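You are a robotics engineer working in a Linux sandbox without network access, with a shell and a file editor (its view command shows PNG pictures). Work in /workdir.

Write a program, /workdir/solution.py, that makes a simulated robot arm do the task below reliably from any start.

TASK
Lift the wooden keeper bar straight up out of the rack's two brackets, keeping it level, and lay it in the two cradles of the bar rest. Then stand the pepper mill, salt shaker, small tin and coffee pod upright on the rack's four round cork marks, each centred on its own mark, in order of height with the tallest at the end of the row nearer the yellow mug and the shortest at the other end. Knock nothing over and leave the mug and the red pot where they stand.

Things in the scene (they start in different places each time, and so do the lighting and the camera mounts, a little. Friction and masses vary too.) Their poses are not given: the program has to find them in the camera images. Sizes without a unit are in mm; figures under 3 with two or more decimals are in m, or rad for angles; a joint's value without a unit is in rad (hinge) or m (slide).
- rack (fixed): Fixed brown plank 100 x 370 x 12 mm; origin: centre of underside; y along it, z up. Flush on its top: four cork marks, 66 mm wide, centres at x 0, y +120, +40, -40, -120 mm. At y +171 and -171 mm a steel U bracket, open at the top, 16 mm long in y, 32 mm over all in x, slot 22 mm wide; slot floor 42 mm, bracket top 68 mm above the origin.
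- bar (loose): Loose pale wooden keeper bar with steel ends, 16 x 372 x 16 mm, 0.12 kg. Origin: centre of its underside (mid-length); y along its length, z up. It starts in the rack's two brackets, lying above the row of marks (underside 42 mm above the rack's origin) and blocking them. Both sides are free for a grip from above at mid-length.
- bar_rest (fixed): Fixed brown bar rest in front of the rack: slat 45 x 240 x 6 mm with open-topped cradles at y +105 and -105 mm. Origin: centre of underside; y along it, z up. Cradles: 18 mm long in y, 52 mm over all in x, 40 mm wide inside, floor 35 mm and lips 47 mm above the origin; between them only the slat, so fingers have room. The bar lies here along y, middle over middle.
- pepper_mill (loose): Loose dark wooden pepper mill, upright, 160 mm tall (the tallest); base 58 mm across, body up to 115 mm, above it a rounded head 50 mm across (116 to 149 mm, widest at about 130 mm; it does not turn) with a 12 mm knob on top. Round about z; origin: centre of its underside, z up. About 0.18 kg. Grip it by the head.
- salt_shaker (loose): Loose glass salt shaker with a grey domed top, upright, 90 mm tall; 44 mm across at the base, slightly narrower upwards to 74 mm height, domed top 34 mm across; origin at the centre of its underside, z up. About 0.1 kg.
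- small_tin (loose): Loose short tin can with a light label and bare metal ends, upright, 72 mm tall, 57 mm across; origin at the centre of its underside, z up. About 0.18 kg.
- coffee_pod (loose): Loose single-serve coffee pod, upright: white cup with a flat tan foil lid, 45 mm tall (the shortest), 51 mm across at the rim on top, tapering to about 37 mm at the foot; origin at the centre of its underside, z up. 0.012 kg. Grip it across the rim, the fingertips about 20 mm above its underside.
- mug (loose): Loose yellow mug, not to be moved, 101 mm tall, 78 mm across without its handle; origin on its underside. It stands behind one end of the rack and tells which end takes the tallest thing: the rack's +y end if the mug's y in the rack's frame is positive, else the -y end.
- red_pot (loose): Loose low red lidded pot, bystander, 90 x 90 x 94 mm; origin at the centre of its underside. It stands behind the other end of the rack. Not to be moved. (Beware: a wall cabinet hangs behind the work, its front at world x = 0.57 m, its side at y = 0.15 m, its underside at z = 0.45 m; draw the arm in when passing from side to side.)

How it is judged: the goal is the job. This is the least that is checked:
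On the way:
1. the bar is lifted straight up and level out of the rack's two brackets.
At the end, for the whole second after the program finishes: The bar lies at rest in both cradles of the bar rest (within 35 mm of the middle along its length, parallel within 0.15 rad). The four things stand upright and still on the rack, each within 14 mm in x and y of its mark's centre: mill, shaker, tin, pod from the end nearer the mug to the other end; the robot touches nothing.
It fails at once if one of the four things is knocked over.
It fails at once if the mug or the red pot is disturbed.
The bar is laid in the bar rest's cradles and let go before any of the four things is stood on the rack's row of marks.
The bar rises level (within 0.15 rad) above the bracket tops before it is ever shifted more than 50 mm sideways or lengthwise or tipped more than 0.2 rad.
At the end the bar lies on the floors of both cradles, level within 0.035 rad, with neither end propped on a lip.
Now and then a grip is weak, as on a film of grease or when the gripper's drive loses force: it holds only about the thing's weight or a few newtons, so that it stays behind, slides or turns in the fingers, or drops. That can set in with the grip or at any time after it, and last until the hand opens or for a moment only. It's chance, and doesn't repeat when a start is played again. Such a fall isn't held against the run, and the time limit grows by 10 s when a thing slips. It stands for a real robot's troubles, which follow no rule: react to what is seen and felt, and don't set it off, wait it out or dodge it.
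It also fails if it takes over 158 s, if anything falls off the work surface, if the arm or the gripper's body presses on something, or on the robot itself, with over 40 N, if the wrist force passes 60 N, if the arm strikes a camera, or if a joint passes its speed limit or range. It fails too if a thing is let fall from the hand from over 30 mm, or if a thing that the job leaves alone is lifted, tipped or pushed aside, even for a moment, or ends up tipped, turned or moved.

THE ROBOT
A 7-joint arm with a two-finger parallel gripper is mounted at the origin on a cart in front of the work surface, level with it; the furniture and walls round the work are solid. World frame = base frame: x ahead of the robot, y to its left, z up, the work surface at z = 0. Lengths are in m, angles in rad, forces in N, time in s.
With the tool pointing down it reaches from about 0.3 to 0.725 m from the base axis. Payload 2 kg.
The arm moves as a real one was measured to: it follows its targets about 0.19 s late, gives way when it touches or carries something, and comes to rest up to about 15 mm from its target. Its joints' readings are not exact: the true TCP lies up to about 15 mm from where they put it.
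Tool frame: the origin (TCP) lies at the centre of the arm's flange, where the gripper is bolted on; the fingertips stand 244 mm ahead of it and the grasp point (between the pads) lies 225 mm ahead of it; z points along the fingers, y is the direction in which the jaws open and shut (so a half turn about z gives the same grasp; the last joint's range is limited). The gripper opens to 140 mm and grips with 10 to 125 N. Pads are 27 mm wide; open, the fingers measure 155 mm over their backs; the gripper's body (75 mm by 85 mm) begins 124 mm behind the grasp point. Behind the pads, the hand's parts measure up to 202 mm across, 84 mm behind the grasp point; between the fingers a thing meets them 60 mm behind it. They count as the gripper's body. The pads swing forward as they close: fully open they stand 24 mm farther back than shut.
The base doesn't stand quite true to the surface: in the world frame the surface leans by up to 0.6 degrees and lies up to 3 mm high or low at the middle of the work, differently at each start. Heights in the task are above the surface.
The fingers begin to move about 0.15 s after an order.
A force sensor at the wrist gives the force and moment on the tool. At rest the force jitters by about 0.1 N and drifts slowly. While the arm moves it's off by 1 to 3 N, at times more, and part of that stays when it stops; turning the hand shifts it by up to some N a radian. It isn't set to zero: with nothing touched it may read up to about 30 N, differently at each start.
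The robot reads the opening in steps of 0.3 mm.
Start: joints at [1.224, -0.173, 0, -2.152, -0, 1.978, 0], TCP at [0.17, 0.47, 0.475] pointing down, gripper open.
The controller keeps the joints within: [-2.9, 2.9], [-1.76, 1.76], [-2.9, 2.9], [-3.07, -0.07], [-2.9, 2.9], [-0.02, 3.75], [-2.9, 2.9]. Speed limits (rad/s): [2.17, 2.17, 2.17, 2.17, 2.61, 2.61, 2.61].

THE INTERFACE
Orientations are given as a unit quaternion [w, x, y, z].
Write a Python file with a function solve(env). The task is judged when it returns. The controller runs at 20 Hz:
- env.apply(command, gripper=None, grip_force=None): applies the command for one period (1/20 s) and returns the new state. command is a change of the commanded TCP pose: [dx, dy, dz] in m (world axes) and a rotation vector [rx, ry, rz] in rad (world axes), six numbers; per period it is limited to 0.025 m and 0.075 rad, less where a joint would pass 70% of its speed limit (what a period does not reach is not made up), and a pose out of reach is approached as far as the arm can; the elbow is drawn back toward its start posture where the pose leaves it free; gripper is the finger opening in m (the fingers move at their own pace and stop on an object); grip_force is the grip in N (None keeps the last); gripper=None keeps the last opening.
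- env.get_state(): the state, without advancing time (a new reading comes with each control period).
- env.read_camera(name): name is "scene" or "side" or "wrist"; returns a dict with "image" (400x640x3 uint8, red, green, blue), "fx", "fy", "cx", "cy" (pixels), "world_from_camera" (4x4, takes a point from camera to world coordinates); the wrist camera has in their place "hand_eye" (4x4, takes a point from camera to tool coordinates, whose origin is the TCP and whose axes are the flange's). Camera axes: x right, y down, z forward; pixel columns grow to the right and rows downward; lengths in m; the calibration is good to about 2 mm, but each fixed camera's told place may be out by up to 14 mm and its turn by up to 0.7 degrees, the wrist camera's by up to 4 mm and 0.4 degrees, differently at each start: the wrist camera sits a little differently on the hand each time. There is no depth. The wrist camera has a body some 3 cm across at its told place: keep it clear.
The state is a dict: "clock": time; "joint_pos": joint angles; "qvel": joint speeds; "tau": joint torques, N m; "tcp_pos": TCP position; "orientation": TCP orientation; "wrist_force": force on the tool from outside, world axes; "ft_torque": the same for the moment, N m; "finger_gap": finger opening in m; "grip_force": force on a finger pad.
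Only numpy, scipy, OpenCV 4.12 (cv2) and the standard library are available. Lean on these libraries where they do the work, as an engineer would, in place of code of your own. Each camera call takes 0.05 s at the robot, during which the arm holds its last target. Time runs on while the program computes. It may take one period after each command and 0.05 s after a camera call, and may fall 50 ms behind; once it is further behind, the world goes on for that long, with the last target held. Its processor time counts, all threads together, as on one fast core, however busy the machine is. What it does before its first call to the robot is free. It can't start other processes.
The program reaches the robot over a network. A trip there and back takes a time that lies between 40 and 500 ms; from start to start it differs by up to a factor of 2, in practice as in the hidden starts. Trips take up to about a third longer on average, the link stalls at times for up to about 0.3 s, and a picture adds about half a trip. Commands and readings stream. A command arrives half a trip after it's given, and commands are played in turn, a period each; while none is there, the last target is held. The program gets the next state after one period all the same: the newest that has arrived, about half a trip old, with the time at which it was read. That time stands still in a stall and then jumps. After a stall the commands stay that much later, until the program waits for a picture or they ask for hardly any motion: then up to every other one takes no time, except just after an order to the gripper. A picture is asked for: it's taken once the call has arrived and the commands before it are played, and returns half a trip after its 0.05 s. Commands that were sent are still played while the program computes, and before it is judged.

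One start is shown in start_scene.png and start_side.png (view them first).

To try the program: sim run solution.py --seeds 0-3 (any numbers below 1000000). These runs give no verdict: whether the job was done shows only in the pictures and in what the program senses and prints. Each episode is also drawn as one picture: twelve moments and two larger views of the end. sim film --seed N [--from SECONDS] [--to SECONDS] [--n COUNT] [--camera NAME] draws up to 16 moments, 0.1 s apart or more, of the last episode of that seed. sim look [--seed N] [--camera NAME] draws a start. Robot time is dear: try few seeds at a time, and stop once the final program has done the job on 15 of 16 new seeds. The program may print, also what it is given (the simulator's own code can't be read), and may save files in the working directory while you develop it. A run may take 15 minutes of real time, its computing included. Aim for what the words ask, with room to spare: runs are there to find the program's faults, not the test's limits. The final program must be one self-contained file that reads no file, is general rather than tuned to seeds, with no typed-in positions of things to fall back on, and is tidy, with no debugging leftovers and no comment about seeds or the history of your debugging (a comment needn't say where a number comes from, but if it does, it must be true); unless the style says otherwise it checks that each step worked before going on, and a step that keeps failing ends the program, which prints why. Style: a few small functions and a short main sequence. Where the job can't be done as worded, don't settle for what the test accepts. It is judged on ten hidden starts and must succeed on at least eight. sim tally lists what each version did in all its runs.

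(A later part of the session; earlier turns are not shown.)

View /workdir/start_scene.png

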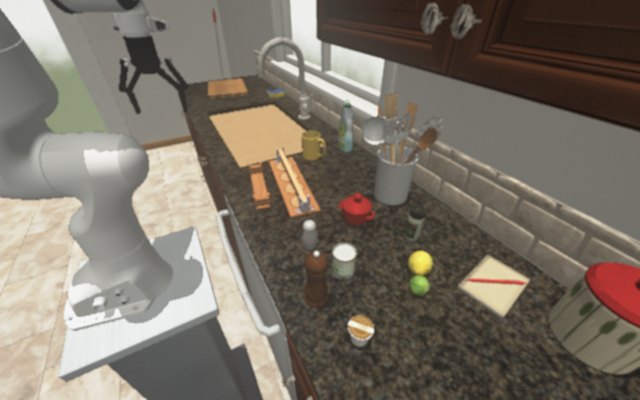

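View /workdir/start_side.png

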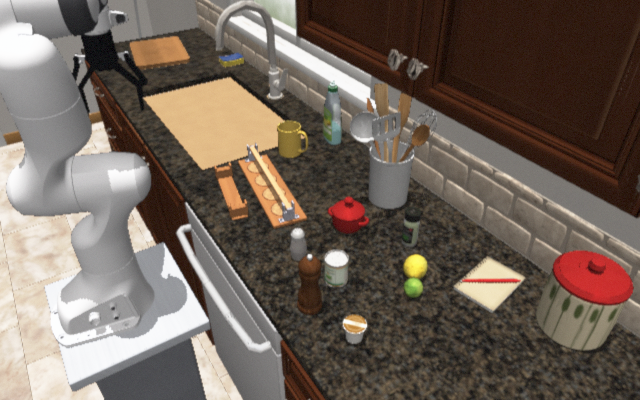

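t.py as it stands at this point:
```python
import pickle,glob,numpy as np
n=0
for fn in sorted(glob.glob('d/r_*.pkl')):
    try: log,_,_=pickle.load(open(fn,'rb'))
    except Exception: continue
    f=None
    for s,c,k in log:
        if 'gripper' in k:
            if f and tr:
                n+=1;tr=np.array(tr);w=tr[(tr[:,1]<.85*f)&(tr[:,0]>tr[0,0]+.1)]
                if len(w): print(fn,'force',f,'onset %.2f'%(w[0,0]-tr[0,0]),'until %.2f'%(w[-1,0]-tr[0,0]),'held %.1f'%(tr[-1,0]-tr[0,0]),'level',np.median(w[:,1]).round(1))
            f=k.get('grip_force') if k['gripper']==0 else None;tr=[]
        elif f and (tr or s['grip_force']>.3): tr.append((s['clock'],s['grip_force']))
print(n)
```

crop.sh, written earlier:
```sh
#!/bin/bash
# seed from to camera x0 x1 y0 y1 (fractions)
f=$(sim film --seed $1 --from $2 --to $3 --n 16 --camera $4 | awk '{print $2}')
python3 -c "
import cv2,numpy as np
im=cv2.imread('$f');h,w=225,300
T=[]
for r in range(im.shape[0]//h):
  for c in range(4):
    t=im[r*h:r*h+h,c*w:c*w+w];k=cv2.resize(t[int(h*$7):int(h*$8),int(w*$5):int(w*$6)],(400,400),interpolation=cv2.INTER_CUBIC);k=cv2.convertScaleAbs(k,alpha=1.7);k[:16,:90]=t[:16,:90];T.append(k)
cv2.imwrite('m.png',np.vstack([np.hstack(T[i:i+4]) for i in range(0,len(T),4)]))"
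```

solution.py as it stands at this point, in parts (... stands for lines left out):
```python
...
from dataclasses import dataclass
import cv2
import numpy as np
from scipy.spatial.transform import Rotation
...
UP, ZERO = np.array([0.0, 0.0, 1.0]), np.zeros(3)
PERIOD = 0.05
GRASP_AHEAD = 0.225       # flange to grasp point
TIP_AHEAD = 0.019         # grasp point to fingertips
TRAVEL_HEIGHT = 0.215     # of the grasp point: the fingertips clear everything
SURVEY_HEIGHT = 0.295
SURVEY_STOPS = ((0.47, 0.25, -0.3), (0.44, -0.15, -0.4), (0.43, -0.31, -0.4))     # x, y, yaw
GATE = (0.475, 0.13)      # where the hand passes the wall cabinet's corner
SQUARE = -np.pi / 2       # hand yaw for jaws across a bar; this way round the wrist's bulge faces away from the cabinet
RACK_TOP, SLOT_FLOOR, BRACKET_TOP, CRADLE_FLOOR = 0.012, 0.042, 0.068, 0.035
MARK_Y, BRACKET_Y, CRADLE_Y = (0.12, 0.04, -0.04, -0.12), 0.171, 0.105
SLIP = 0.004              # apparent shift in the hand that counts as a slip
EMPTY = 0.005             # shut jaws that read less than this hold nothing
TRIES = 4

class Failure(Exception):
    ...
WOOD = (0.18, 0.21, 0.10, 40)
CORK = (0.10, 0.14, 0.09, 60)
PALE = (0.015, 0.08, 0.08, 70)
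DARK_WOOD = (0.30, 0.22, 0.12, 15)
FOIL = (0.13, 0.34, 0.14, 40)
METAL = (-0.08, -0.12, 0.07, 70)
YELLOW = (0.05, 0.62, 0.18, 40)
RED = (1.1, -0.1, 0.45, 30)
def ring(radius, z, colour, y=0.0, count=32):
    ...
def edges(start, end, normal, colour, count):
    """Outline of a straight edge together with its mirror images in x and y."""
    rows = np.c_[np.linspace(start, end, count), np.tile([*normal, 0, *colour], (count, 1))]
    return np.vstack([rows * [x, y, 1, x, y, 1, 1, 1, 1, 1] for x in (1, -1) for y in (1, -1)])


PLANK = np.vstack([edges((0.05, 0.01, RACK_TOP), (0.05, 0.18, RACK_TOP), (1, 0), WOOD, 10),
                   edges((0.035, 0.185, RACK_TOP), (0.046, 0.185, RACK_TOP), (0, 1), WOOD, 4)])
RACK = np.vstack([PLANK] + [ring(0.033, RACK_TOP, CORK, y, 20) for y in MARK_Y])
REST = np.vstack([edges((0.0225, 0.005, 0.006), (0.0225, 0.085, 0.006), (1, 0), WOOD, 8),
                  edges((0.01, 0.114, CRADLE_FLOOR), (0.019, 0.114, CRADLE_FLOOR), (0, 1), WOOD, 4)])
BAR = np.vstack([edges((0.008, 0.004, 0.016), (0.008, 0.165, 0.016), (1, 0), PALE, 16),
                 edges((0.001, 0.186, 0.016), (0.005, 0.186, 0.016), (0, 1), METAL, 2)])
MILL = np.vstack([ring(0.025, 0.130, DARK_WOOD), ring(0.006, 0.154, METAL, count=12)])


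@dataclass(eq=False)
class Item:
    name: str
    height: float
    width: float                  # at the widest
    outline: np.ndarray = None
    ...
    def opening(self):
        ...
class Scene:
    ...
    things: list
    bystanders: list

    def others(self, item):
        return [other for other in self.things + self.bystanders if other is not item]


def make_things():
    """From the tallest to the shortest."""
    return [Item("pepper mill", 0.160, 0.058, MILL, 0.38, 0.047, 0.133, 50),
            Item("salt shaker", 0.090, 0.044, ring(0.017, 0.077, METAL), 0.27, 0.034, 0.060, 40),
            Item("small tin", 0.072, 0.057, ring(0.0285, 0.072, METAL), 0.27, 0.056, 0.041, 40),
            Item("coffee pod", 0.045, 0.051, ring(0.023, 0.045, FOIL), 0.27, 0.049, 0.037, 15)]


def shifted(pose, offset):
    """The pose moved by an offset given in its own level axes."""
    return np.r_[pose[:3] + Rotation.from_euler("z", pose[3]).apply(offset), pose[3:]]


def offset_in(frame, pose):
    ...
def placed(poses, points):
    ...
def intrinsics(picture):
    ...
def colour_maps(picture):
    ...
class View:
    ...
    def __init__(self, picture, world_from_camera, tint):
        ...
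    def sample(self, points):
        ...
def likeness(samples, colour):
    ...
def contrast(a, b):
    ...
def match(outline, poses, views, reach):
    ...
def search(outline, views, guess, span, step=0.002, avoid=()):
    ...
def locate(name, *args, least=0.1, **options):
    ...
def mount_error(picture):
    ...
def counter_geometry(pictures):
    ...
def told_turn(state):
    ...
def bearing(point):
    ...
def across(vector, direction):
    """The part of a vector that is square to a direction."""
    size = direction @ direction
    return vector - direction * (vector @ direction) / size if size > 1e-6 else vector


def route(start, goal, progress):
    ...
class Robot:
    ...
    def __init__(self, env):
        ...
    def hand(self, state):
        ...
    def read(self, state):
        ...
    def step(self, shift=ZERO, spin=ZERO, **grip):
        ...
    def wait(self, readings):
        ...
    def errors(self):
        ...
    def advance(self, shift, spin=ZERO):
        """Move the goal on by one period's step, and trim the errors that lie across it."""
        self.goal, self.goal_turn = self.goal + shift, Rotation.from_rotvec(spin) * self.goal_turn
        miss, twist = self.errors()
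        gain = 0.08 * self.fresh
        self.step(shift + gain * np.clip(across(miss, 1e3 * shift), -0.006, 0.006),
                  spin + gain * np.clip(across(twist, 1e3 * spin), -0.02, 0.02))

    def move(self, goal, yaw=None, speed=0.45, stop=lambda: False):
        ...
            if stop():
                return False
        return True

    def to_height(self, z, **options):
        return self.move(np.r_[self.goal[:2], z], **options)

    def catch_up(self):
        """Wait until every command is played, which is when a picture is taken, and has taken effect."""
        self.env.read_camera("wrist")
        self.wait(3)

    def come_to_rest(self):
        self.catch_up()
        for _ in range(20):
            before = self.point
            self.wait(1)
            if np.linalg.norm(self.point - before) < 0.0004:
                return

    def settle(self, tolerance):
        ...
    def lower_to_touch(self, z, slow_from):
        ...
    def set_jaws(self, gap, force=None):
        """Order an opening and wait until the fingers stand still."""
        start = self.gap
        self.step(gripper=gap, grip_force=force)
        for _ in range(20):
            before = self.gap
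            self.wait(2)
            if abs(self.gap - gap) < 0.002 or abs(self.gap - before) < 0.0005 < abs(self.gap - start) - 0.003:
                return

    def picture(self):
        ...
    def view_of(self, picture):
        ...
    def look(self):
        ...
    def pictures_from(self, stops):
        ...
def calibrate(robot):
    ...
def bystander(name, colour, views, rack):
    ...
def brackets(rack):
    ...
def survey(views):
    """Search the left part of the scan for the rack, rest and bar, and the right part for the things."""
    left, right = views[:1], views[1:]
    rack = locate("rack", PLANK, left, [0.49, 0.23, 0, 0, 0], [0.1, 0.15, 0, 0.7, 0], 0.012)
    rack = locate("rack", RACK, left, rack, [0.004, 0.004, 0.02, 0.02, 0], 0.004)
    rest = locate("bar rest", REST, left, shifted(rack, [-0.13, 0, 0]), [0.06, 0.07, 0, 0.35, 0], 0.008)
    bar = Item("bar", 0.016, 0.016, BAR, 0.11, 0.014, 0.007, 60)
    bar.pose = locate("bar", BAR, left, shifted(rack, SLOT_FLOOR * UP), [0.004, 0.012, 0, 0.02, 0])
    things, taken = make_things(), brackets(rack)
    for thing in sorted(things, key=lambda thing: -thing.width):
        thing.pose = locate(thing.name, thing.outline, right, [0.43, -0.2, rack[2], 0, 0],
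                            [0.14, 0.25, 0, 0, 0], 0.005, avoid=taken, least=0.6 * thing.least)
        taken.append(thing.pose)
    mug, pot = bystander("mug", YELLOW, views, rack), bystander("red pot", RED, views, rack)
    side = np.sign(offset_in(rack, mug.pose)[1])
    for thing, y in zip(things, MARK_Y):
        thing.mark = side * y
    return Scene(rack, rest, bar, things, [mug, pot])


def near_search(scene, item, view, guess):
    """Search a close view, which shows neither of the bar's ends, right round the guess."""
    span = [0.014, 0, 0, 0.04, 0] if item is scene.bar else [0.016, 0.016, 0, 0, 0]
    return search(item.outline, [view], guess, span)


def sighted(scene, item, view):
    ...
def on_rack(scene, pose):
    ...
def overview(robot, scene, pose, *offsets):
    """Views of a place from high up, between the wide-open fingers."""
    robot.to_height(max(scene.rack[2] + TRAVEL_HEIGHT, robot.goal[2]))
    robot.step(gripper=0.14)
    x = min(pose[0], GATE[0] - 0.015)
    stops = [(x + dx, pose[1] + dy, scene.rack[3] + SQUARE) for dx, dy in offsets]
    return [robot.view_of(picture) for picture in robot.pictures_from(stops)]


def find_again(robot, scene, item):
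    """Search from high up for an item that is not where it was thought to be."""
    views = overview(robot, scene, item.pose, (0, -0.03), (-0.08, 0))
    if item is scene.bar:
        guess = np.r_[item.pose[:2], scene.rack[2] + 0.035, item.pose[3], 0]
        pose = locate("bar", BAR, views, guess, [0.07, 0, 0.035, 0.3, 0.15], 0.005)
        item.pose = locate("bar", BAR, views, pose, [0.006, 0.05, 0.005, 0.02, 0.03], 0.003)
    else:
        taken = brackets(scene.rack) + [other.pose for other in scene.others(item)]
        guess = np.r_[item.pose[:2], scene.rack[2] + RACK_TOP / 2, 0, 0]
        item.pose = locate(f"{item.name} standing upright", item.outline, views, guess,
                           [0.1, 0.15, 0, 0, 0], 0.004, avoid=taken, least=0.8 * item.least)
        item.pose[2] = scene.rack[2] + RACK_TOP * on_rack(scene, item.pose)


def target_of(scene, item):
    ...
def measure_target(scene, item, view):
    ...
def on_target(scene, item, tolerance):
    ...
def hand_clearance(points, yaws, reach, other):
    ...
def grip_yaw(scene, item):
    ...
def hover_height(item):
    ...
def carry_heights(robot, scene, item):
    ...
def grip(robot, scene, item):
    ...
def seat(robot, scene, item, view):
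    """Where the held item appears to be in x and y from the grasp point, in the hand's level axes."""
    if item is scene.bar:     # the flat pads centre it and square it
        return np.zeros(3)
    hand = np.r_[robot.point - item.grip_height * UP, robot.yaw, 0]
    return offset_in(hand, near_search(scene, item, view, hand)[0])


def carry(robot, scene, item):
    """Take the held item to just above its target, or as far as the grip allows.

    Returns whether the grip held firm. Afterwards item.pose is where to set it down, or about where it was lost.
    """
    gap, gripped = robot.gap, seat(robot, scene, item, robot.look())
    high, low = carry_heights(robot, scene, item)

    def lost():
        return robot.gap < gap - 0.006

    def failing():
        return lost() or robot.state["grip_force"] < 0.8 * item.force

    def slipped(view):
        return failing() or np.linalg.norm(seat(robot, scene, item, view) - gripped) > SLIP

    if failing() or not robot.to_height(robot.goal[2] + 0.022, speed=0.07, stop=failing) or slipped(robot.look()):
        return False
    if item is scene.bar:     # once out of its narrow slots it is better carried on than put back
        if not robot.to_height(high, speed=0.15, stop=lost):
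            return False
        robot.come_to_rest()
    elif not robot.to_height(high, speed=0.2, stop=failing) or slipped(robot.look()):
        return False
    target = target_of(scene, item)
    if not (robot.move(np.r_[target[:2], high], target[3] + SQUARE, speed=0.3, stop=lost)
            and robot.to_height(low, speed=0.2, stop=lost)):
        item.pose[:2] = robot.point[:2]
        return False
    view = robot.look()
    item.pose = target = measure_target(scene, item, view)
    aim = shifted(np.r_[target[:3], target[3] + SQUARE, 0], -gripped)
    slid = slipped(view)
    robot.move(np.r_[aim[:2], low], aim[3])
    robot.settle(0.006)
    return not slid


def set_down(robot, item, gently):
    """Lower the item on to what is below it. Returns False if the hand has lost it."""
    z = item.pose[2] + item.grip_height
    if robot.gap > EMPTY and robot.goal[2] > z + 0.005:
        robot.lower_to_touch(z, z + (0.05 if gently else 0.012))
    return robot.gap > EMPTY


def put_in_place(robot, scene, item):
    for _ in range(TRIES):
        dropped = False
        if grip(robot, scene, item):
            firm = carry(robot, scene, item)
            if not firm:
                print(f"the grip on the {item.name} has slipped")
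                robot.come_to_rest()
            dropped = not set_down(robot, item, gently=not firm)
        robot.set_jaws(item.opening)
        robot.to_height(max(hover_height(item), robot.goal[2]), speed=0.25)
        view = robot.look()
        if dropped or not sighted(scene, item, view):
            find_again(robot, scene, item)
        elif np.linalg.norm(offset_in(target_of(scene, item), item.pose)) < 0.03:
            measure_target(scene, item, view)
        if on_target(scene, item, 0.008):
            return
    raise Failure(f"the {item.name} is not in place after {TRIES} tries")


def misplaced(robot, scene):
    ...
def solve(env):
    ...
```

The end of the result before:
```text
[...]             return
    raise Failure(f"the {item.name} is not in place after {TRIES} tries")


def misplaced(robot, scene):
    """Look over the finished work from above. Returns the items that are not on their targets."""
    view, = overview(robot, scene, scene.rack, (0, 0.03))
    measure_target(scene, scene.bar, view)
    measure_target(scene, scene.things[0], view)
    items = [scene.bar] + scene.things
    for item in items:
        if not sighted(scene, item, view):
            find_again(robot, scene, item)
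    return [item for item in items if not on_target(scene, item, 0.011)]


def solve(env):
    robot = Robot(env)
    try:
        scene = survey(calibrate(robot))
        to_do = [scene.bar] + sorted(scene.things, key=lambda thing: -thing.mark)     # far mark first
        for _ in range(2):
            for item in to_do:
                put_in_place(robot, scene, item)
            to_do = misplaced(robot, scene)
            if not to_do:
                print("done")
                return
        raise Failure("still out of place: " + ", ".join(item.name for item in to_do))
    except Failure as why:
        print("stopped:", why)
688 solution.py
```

```bash
cd /workdir; cat > t.py <<'E'
import pickle,glob,numpy as np
np.set_printoptions(precision=3,suppress=True,linewidth=200)
for fn in sorted(glob.glob('d/r_*.pkl')):
    try: log,_,_=pickle.load(open(fn,'rb'))
    except Exception: continue
    P=np.array([s['tcp_pos'] for s,_,_ in log]);hi=P[:,2]>.34
    d=np.where(hi,np.hypot(.535-P[:,0],np.maximum(np.abs(P[:,1]+.288)-.027,0)),9);i=d.argmin()
    c=np.where(P[:,2]>.26,np.hypot(np.maximum(.57-P[:,0],0),np.maximum(P[:,1]-.15,0)),9);j=c.argmin()
    print(fn,'knob',d[i].round(3),P[i],round(log[i][0]['clock'],1),'corner/front',c[j].round(3),P[j])
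log=pickle.load(open('d/r_08020.pkl','rb'))[0]
for s,c,k in log[::3]:
    if 29<s['clock']<33: print(round(s['clock'],2),s['tcp_pos'],s['tau'][:4].round(1),s['wrist_force'].round(1))
E
python3 t.py
```

```text
d/r_00293.pkl knob 0.054 [ 0.488 -0.235  0.376] 35.2 corner/front 0.075 [0.497 0.166 0.446]
d/r_00544.pkl knob 0.076 [ 0.467 -0.226  0.344] 68.6 corner/front 0.068 [0.503 0.159 0.445]
d/r_02073.pkl knob 0.061 [ 0.483 -0.229  0.342] 91.2 corner/front 0.075 [0.497 0.169 0.448]
d/r_03177.pkl knob 0.08 [ 0.459 -0.236  0.515] 54.8 corner/front 0.069 [0.504 0.169 0.445]
d/r_03187.pkl knob 0.066 [ 0.473 -0.239  0.363] 83.8 corner/front 0.07 [0.501 0.163 0.444]
d/r_03539.pkl knob 0.088 [ 0.449 -0.243  0.509] 9.3 corner/front 0.089 [0.509 0.215 0.423]
d/r_03910.pkl knob 0.078 [ 0.461 -0.236  0.344] 40.3 corner/front 0.069 [0.504 0.17  0.448]
d/r_04705.pkl knob 0.077 [ 0.47  -0.22   0.382] 44.5 corner/front 0.074 [0.513 0.197 0.329]
d/r_05750.pkl knob 0.089 [ 0.447 -0.247  0.511] 9.5 corner/front 0.09 [0.48  0.147 0.52 ]
d/r_06599.pkl knob 0.09 [ 0.447 -0.244  0.508] 9.2 corner/front 0.076 [0.496 0.17  0.443]
d/r_07268.pkl knob 0.087 [ 0.449 -0.246  0.509] 9.7 corner/front 0.078 [0.493 0.165 0.468]
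d/r_07283.pkl knob 0.064 [ 0.478 -0.231  0.352] 94.9 corner/front 0.072 [0.5   0.163 0.453]
d/r_08020.pkl knob 0.055 [ 0.491 -0.227  0.358] 30.5 corner/front 0.055 [0.515 0.002 0.311]
d/r_09024.pkl knob 0.078 [ 0.459 -0.245  0.513] 9.2 corner/front 0.051 [0.522 0.168 0.444]
d/r_10920.pkl knob 0.09 [ 0.446 -0.245  0.509] 9.7 corner/front 0.079 [0.492 0.16  0.489]
d/r_16453.pkl knob 0.075 [ 0.48  -0.209  0.351] 55.3 corner/front 0.065 [0.512 0.179 0.442]
29.14 [ 0.402 -0.042  0.476] [ -0.2 -11.2   4.2  24.9] [ 6.5  1.7 10.1]
29.3 [ 0.417 -0.095  0.467] [ -0.1 -13.2   4.6  24.6] [8.7 2.5 8.3]
29.45 [ 0.434 -0.14   0.461] [ -0.1 -16.    4.5  24.2] [ 6.3 -0.   8.5]
29.6 [ 0.45  -0.177  0.455] [ -0.  -19.3   3.7  24.1] [ 6.7 -0.6  9.8]
29.75 [ 0.465 -0.203  0.451] [  0.  -22.6   2.8  23.9] [ 7.9 -0.5  9.2]
29.9 [ 0.477 -0.218  0.446] [  0.1 -25.    3.1  23.8] [9.  0.4 9. ]
30.05 [ 0.483 -0.222  0.44 ] [ -0.7 -24.1   1.5  22.5] [9.  0.9 9.5]
30.19 [ 0.488 -0.223  0.426] [ -0.9 -24.    0.8  20.4] [7.8 0.7 9.5]
30.35 [ 0.491 -0.225  0.394] [ -0.9 -26.6   0.3  21.1] [6.8 2.  8.7]
30.5 [ 0.491 -0.227  0.358] [ -0.8 -30.1  -0.4  22. ] [6.6 0.  9.2]
30.81 [ 0.49  -0.23   0.318] [ -0.5 -32.8  -1.   21.6] [7.4 0.6 7.9]
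31.12 [ 0.49  -0.23   0.318] [ -0.6 -32.7  -0.9  21.5] [8.  0.8 8.9]
31.46 [ 0.49  -0.23   0.318] [ -0.7 -33.3  -0.9  21.2] [7.9 0.7 8.6]
31.61 [ 0.49  -0.23   0.318] [ -0.8 -33.2  -0.6  21.1] [8.  0.9 9.1]
31.76 [ 0.49  -0.23   0.318] [ -0.8 -33.2  -0.7  21.1] [8.  1.2 9.2]
31.9 [ 0.491 -0.23   0.318] [ -0.8 -32.5  -0.6  20.1] [8.4 1.  9.2]
32.06 [ 0.49  -0.23   0.316] [ -0.7 -31.1  -0.5  19.6] [ 8.7  0.8 10.3]
32.2 [ 0.487 -0.228  0.309] [ -0.7 -30.3  -0.4  19.5] [ 8.5 -0.3 10. ]
32.36 [ 0.484 -0.227  0.296] [ -0.7 -31.2  -0.4  19.7] [8.  1.1 8.3]
32.7 [ 0.482 -0.226  0.271] [ -0.6 -33.7  -0.7  19.8] [7.8 0.7 8.2]
32.84 [ 0.482 -0.227  0.27 ] [ -0.7 -33.2  -0.6  19.5] [7.5 0.7 9.2]
```

```bash
cd /workdir; python3 - <<'E'
s=open('solution.py').read()
def rep(a,b):
    global s
    assert s.count(a)==1,(s.count(a),a)
    s=s.replace(a,b)
def between(a,b,new):
    global s
    i=s.index(a);j=s.index(b,i);s=s[:i]+new+s[j:]
rep("GATE = (0.475, 0.13) ","GATE = (0.47, 0.14)  ")
rep("GATE[0] - 0.015)","GATE[0] - 0.01)")
rep("# hand yaw for jaws across a bar; this way round the wrist's bulge faces away from the cabinet","# yaw of jaws across a bar, with the wrist's bulge turned away from the cabinet")
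rep("GATE = ","""LEFT_AREA = [0.49, 0.23, 0, 0, 0], [0.1, 0.15, 0, 0.7, 0]      # middle and half-size of the searched poses
RIGHT_AREA = [0.43, -0.2, 0, 0, 0], [0.14, 0.25, 0, 0, 0]
GATE = """)
rep("[0.49, 0.23, 0, 0, 0], [0.1, 0.15, 0, 0.7, 0], 0.012","*LEFT_AREA, 0.012")
rep('''right, [0.43, -0.2, rack[2], 0, 0],
                            [0.14, 0.25, 0, 0, 0], 0.005, avoid=taken, least=0.6 * thing.least)''','''right, shifted(RIGHT_AREA[0], rack[2] * UP), RIGHT_AREA[1],
                            0.005, avoid=taken, least=0.6 * thing.least)''')
rep("size > 1e-6","size > 1e-12");rep("1e3 * shift","shift");rep("1e3 * spin","spin")
rep('Item("bar", 0.016, 0.016, BAR, 0.11, 0.014, 0.007, 60)','Item("bar", 0.016, 0.016, BAR, least=0.11, gap=0.014, grip_height=0.007, force=60)')
between("def make_things","def shifted",'''def make_things():
    """From the tallest to the shortest."""
    return [Item("pepper mill", 0.160, 0.058, MILL, least=0.38, gap=0.046, grip_height=0.133, force=50),
            Item("salt shaker", 0.090, 0.044, SHAKER, least=0.27, gap=0.034, grip_height=0.060, force=40),
            Item("small tin", 0.072, 0.057, TIN, least=0.27, gap=0.056, grip_height=0.041, force=40),
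            Item("coffee pod", 0.045, 0.051, POD, least=0.27, gap=0.049, grip_height=0.037, force=15)]


''')
rep("METAL, count=12)])\n","METAL, count=12)])\nSHAKER, TIN, POD = ring(0.017, 0.077, METAL), ring(0.0285, 0.072, METAL), ring(0.023, 0.045, FOIL)\n")
between("    def catch_up(","        for _ in range(20):",'''    def come_to_rest(self):
        self.env.read_camera("wrist")     # returns only once every command sent has been played
        self.wait(3)
''')
rep('''            if abs(self.gap - gap) < 0.002 or abs(self.gap - before) < 0.0005 < abs(self.gap - start) - 0.003:
''','''            blocked = abs(self.gap - start) > 0.003 and abs(self.gap - before) < 0.0005
            if blocked or abs(self.gap - gap) < 0.002:
''')
between("def carry(","def set_down(",'''class Hold:
    """Watches a grip, by feel and by sight, against how it was when the jaws shut."""

    def __init__(self, robot, scene, item):
        self.robot, self.scene, self.item, self.gap = robot, scene, item, robot.gap
        self.seat = seat(robot, scene, item, robot.look())

    def lost(self):
        return self.robot.gap < self.gap - 0.006

    def weak(self):
        return self.lost() or self.robot.state["grip_force"] < 0.8 * self.item.force

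    def slipped(self, view):
        return self.weak() or np.linalg.norm(seat(self.robot, self.scene, self.item, view) - self.seat) > SLIP


def lift(robot, scene, item, hold, height):
    """Lift straight up, a little at first. Returns False if the item should be put back."""
    if hold.weak() or not robot.to_height(robot.goal[2] + 0.022, speed=0.07, stop=hold.weak):
        return False
    if hold.slipped(robot.look()):
        return False
    if item is scene.bar:     # once out of its narrow slots it is better carried on than put back
        robot.to_height(height, speed=0.15, stop=hold.lost)
        robot.come_to_rest()
        return not hold.lost()
    return robot.to_height(height, speed=0.2, stop=hold.weak) and not hold.slipped(robot.look())


def carry(robot, scene, item):
    """Take the held item to just above its target, or as far as the grip allows.

    Returns whether the grip held firm. Afterwards item.pose is where to set it down, or about where it was lost.
    """
    hold, target = Hold(robot, scene, item), target_of(scene, item)
    high, low = carry_heights(robot, scene, item)
    if not lift(robot, scene, item, hold, high):
        return False
    if not (robot.move(np.r_[target[:2], high], target[3] + SQUARE, speed=0.3, stop=hold.lost)
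            and robot.to_height(low, speed=0.2, stop=hold.lost)):
        item.pose[:2] = robot.point[:2]
        return False
    view = robot.look()
    firm = not hold.slipped(view)
    item.pose = measure_target(scene, item, view)
    aim = shifted(item.pose + [0, 0, 0, SQUARE, 0], -hold.seat)
    robot.move(np.r_[aim[:2], low], aim[3])
    robot.settle(0.006)
    return firm


''')
rep('''            find_again(robot, scene, item)
    return [item''','''            find_again(robot, scene, item)
        x, y, _ = 1000 * offset_in(target_of(scene, item), item.pose)
        print(f"{item.name}: {x:+.0f}, {y:+.0f} mm from its target")
    return [item''')
rep("def put_in_place(robot, scene, item):\n",'def put_in_place(robot, scene, item):\n    """Move an item to its target, look at the result, and try again from wherever it is if need be."""\n')
rep("near_search(scene, item, view, guess):\n    \"\"\"Search a close view, which shows neither of the bar's ends, right round the guess.\"\"\"","near_search(scene, item, view, guess):\n    \"\"\"Search right round the guess; for the bar not lengthwise, as a close view misses its ends.\"\"\"")
rep('print(f"the grip on the {item.name} has slipped")','print(f"the grip on the {item.name} is weak or has slipped")')
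open('solution.py','w').write(s)
E
python3 -m pyflakes solution.py 2>/dev/null; python3 -c "import solution"; sim run solution.py --seeds 100-103
```

```text
seed 100: ran (103.37 s, 0.61 s of it while the program computed)
  peaks (forces smoothed over 0.04 s; joint_speed as a share of its limit): {'wrist_N': 9.04, 'joint_speed': 0.53}
  printed:
    bar: -0, +4 mm from its target
    pepper mill: +2, +1 mm from its target
    salt shaker: +3, -1 mm from its target
    small tin: +3, +1 mm from its target
    coffee pod: +3, -1 mm from its target
    done
seed 101: ran (114.25 s, 0.92 s of it while the program computed)
  peaks (forces smoothed over 0.04 s; joint_speed as a share of its limit): {'wrist_N': 5.92, 'joint_speed': 0.51}
  printed:
    the grip on the coffee pod is weak or has slipped
    bar: +2, +6 mm from its target
    pepper mill: +2, -3 mm from its target
    salt shaker: +2, -2 mm from its target
    small tin: +1, +0 mm from its target
    coffee pod: -1, +1 mm from its target
    done
seed 102: ran (66.88 s, 0.7 s of it while the program computed)
  peaks (forces smoothed over 0.04 s; joint_speed as a share of its limit): {'wrist_N': 18.37, 'joint_speed': 0.51}
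  printed:
    the grip on the bar is weak or has slipped
    the grip on the salt shaker is weak or has slipped
    stopped: cannot see the salt shaker standing upright (match 0.16)
seed 103: ran (105.27 s, 1.02 s of it while the program computed)
  peaks (forces smoothed over 0.04 s; joint_speed as a share of its limit): {'wrist_N': 7.37, 'joint_speed': 0.51}
  printed:
    the grip on the bar is weak or has slipped
    bar: +0, +5 mm from its target
    pepper mill: -0, -5 mm from its target
    salt shaker: -0, -2 mm from its target
    small tin: -1, -3 mm from its target
    coffee pod: +0, -1 mm from its target
    done
seed 100 drawn, picture: /workdir/pics/film_36_100.png
seed 101 drawn, picture: /workdir/pics/film_36_101.png
seed 102 drawn, picture: /workdir/pics/film_36_102.png
seed 103 drawn, picture: /workdir/pics/film_36_103.png
4 run
```

View /workdir/pics/film_36_102.png

```bash
cd /workdir; ./crop.sh 102 56 63.5 side .3 .75 .25 .85
```

View /workdir/m.png

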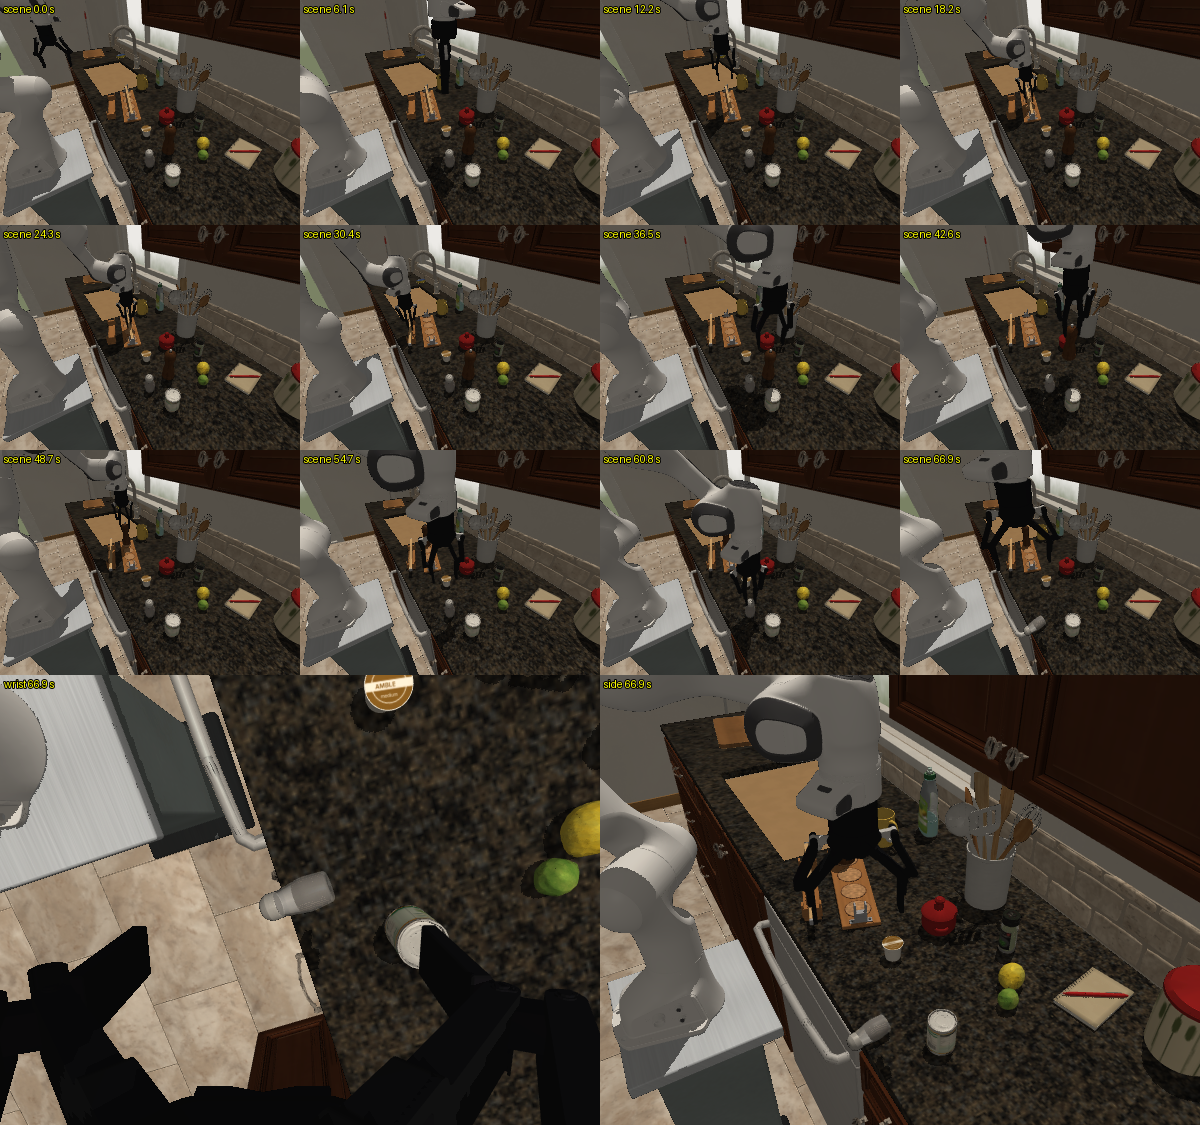

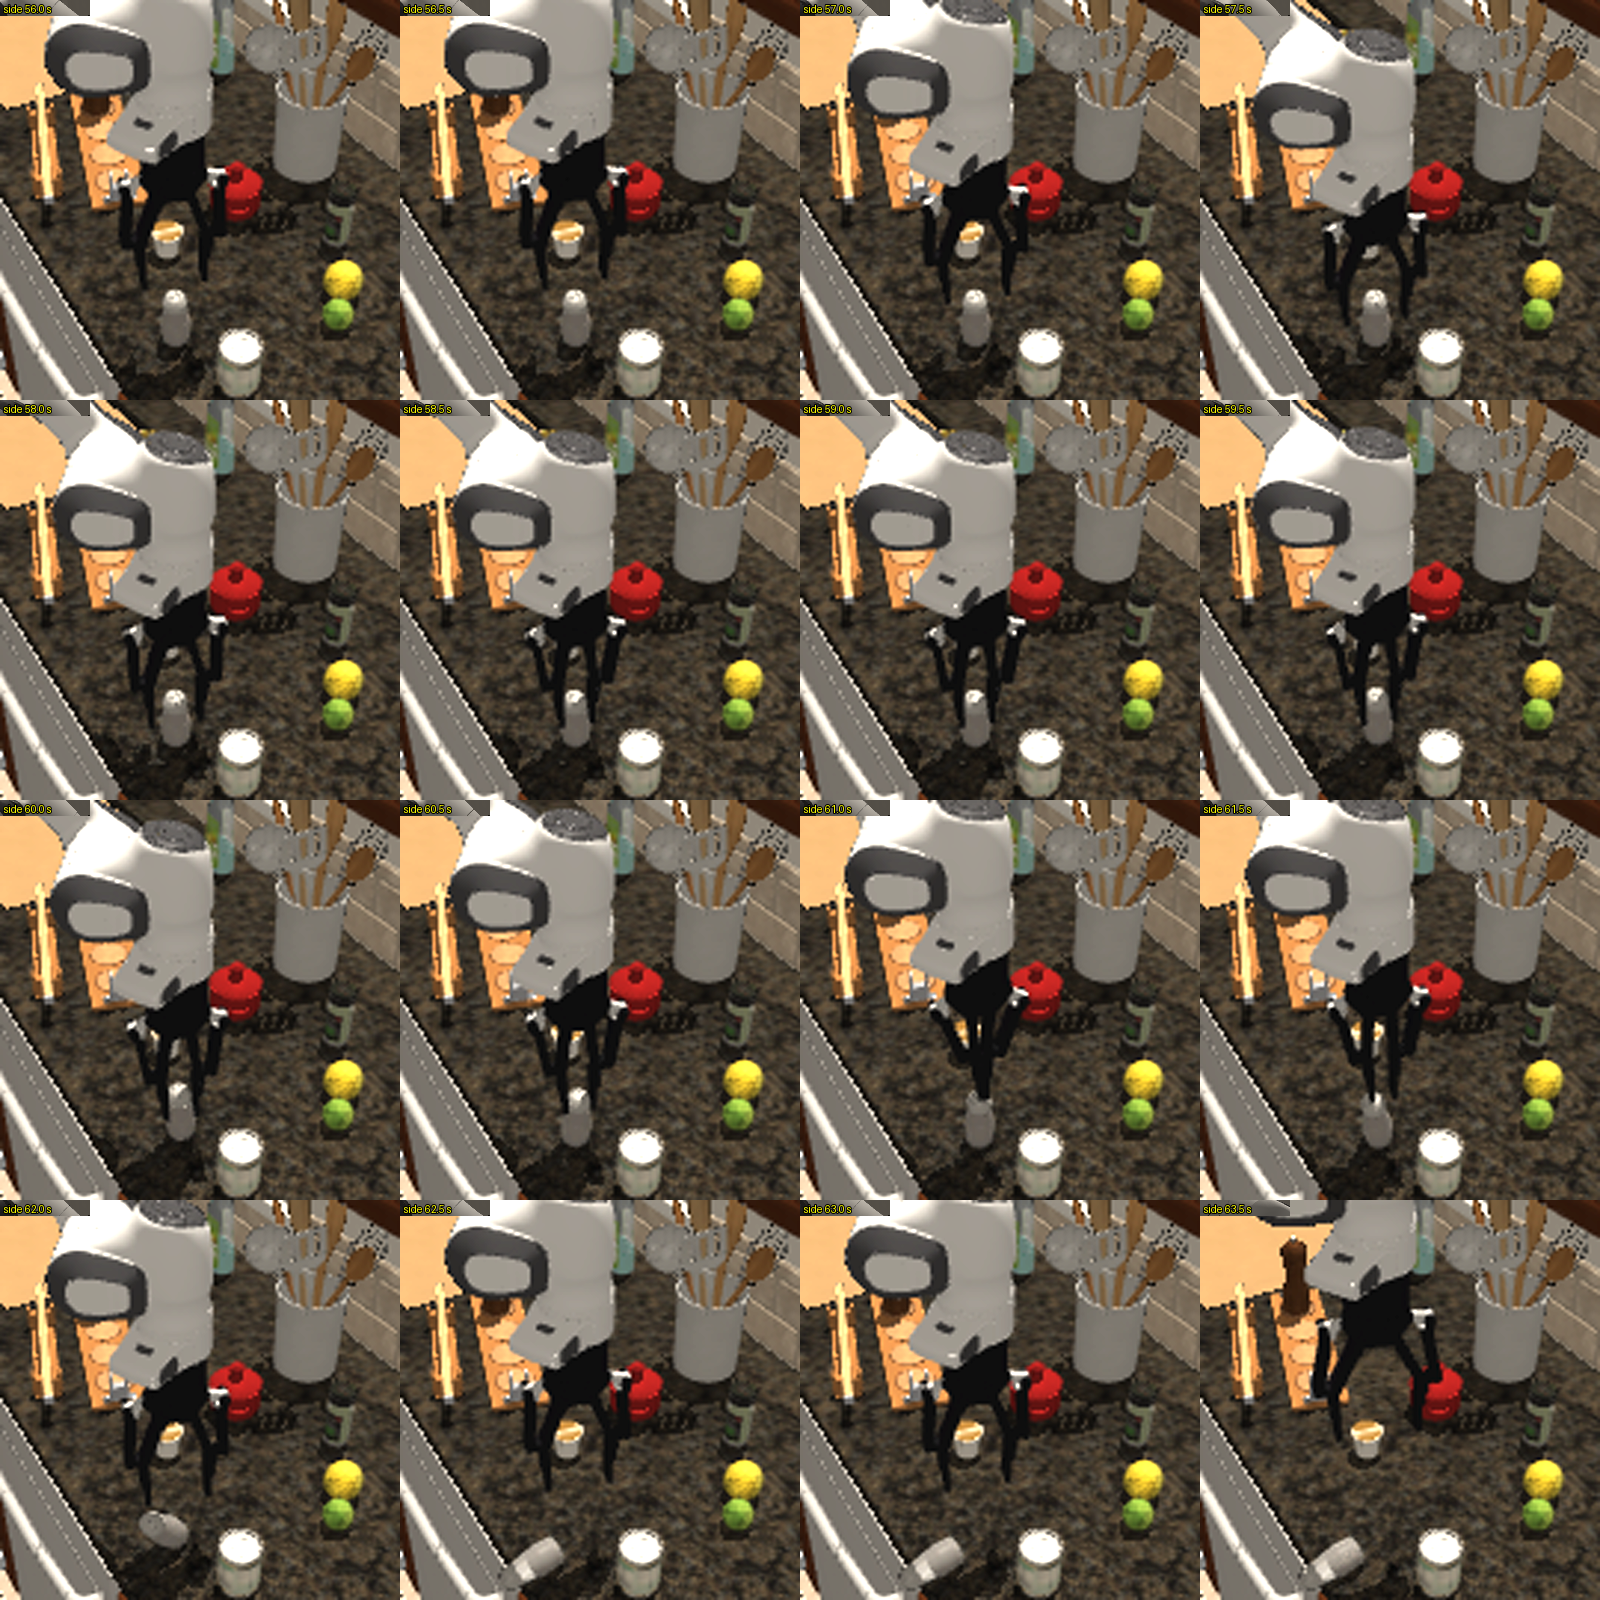

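```bash
cd /workdir; ./crop.sh 102 60.4 61.9 side .4 .6 .52 .79
```

View /workdir/m.png

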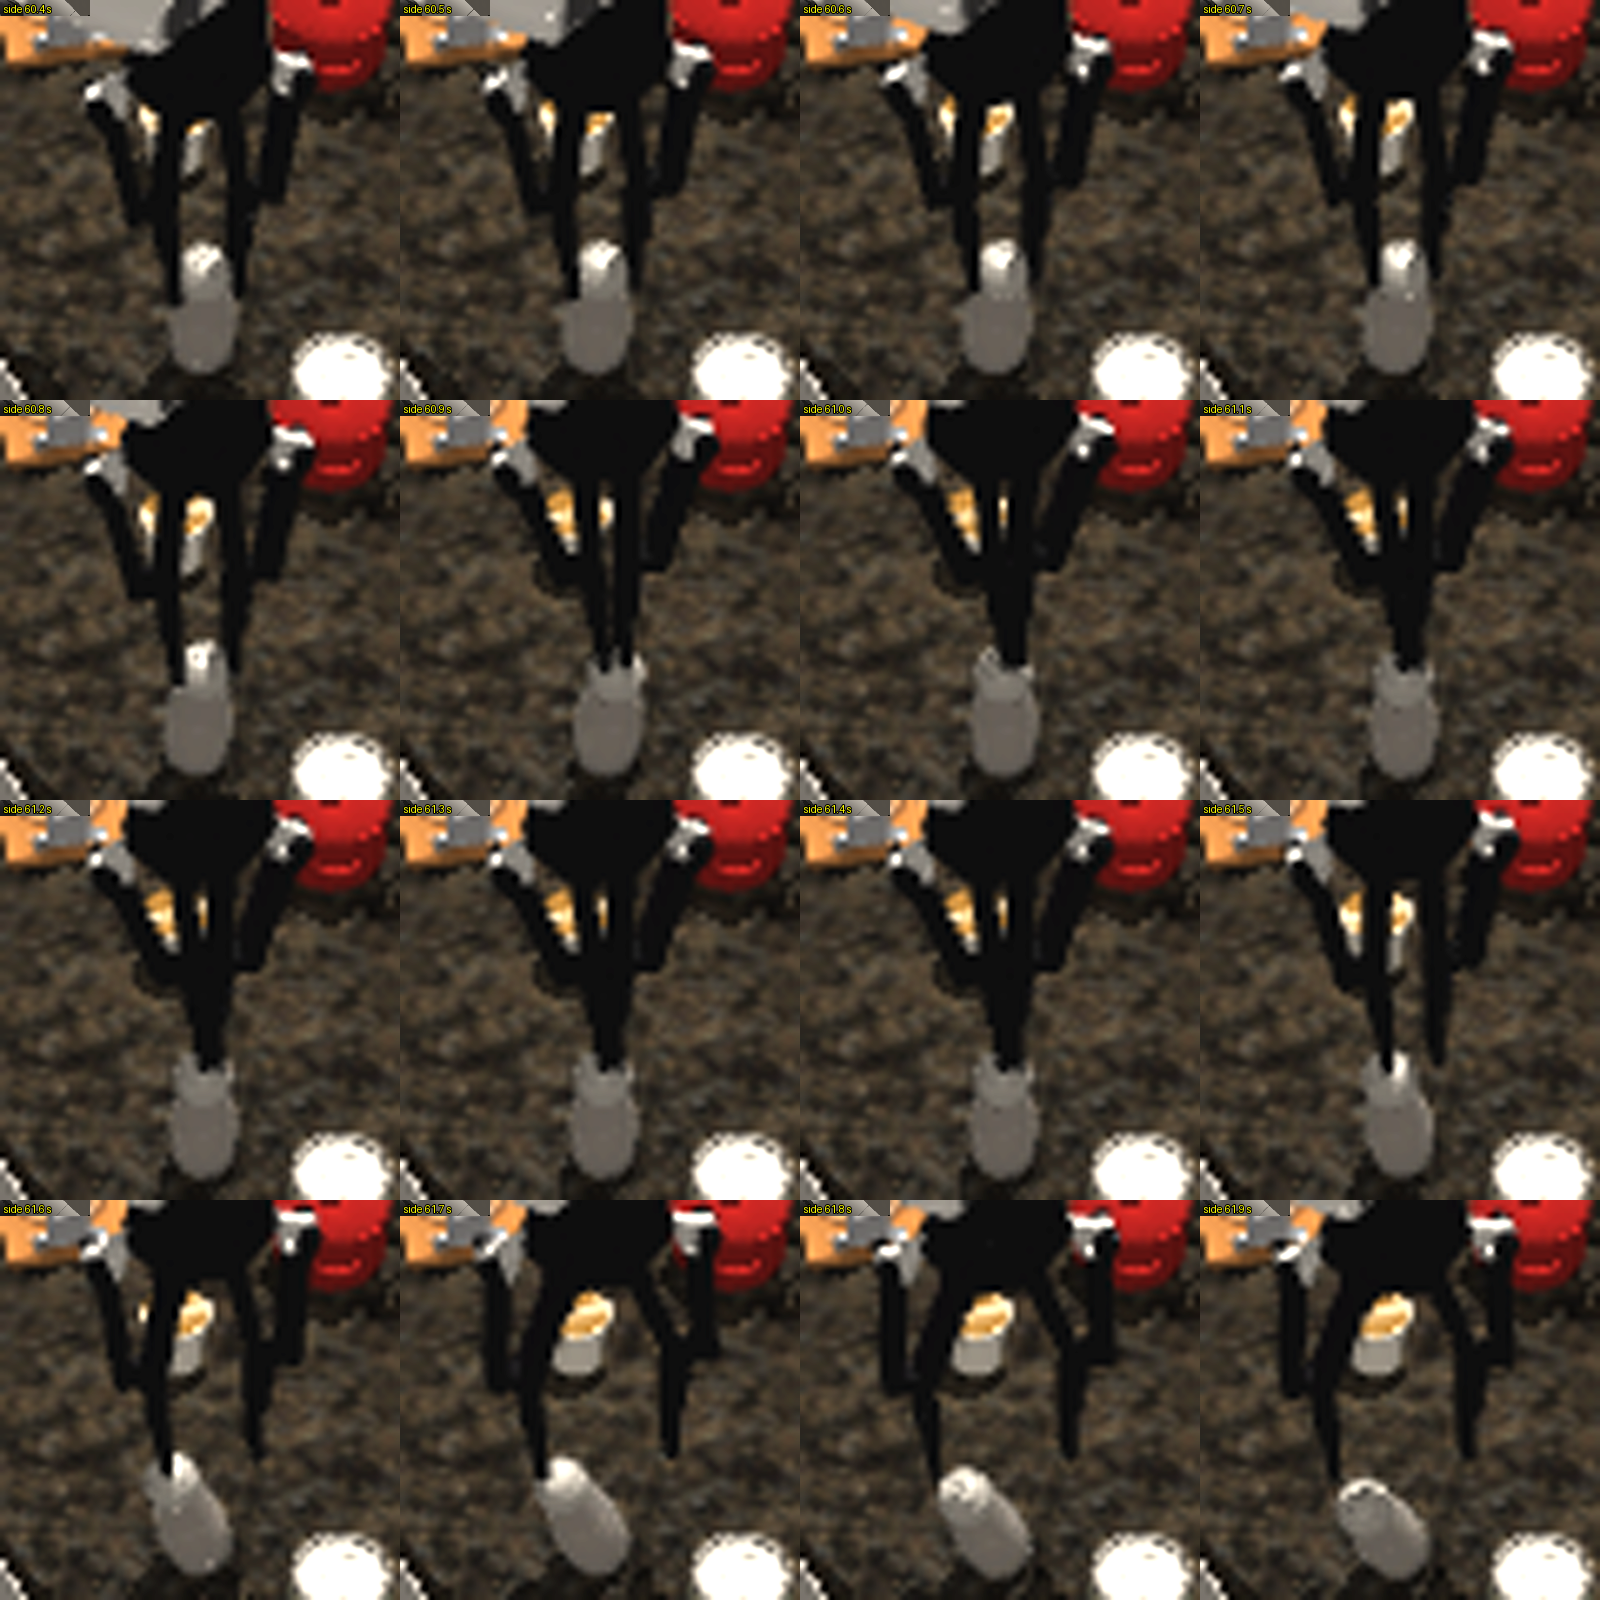

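```bash
cd /workdir; python3 - <<'E'
s=open('solution.py').read()
a='''        robot.set_jaws(item.opening)
        robot.to_height(max(hover_height(item), robot.goal[2]), speed=0.25)
        view = robot.look()
'''
assert a in s
s=s.replace(a,'''        withdraw(robot, item)
        view = robot.look()
''')
s=s.replace("def put_in_place(",'''def withdraw(robot, item):
    """Let go and rise. Empty jaws stay shut: they may rest on the item's top and would drag it over."""
    if robot.gap > EMPTY:
        robot.set_jaws(item.opening)
    robot.to_height(max(hover_height(item), robot.goal[2]), speed=0.25)


def put_in_place(''')
open('solution.py','w').write(s)
E
sim run solution.py --seeds 104-109 | grep -v drawn
```

```text
seed 104: ran (106.06 s, 0.59 s of it while the program computed)
  peaks (forces smoothed over 0.04 s; joint_speed as a share of its limit): {'wrist_N': 6.29, 'joint_speed': 0.52}
  printed:
    bar: +1, +3 mm from its target
    pepper mill: +0, -4 mm from its target
    salt shaker: +2, -1 mm from its target
    small tin: +2, -3 mm from its target
    coffee pod: +1, -0 mm from its target
    done
seed 105: ran (108.14 s, 0.62 s of it while the program computed)
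  peaks (forces smoothed over 0.04 s; joint_speed as a share of its limit): {'wrist_N': 6.19, 'joint_speed': 0.52}
  printed:
    bar: +3, +3 mm from its target
    pepper mill: +3, -3 mm from its target
    salt shaker: +1, -1 mm from its target
    small tin: +2, -0 mm from its target
    coffee pod: +1, +1 mm from its target
    done
seed 106: ran (103.96 s, 0.59 s of it while the program computed)
  peaks (forces smoothed over 0.04 s; joint_speed as a share of its limit): {'wrist_N': 6.99, 'joint_speed': 0.51}
  printed:
    bar: -1, +5 mm from its target
    pepper mill: -1, -0 mm from its target
    salt shaker: +1, -2 mm from its target
    small tin: +0, -2 mm from its target
    coffee pod: +1, -1 mm from its target
    done
seed 107: ran (111.67 s, 0.67 s of it while the program computed)
  peaks (forces smoothed over 0.04 s; joint_speed as a share of its limit): {'wrist_N': 6.37, 'joint_speed': 0.52}
  printed:
    the grip on the bar is weak or has slipped
    bar: +1, -0 mm from its target
    pepper mill: +4, -1 mm from its target
    salt shaker: +2, -1 mm from its target
    small tin: +1, -1 mm from its target
    coffee pod: +3, -1 mm from its target
    done
seed 108: ran (107.75 s, 0.88 s of it while the program computed)
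  peaks (forces smoothed over 0.04 s; joint_speed as a share of its limit): {'wrist_N': 6.29, 'joint_speed': 0.52}
  printed:
    bar: +2, +4 mm from its target
    pepper mill: +1, -3 mm from its target
    salt shaker: +0, -2 mm from its target
    small tin: -0, -2 mm from its target
    coffee pod: -0, -2 mm from its target
    done
seed 109: ran (103.51 s, 1.21 s of it while the program computed)
  peaks (forces smoothed over 0.04 s; joint_speed as a share of its limit): {'wrist_N': 6.23, 'joint_speed': 0.53}
  printed:
    bar: +2, +2 mm from its target
    pepper mill: +5, +1 mm from its target
    salt shaker: +1, -0 mm from its target
    small tin: +1, -0 mm from its target
    coffee pod: +2, -2 mm from its target
    done
6 run
```

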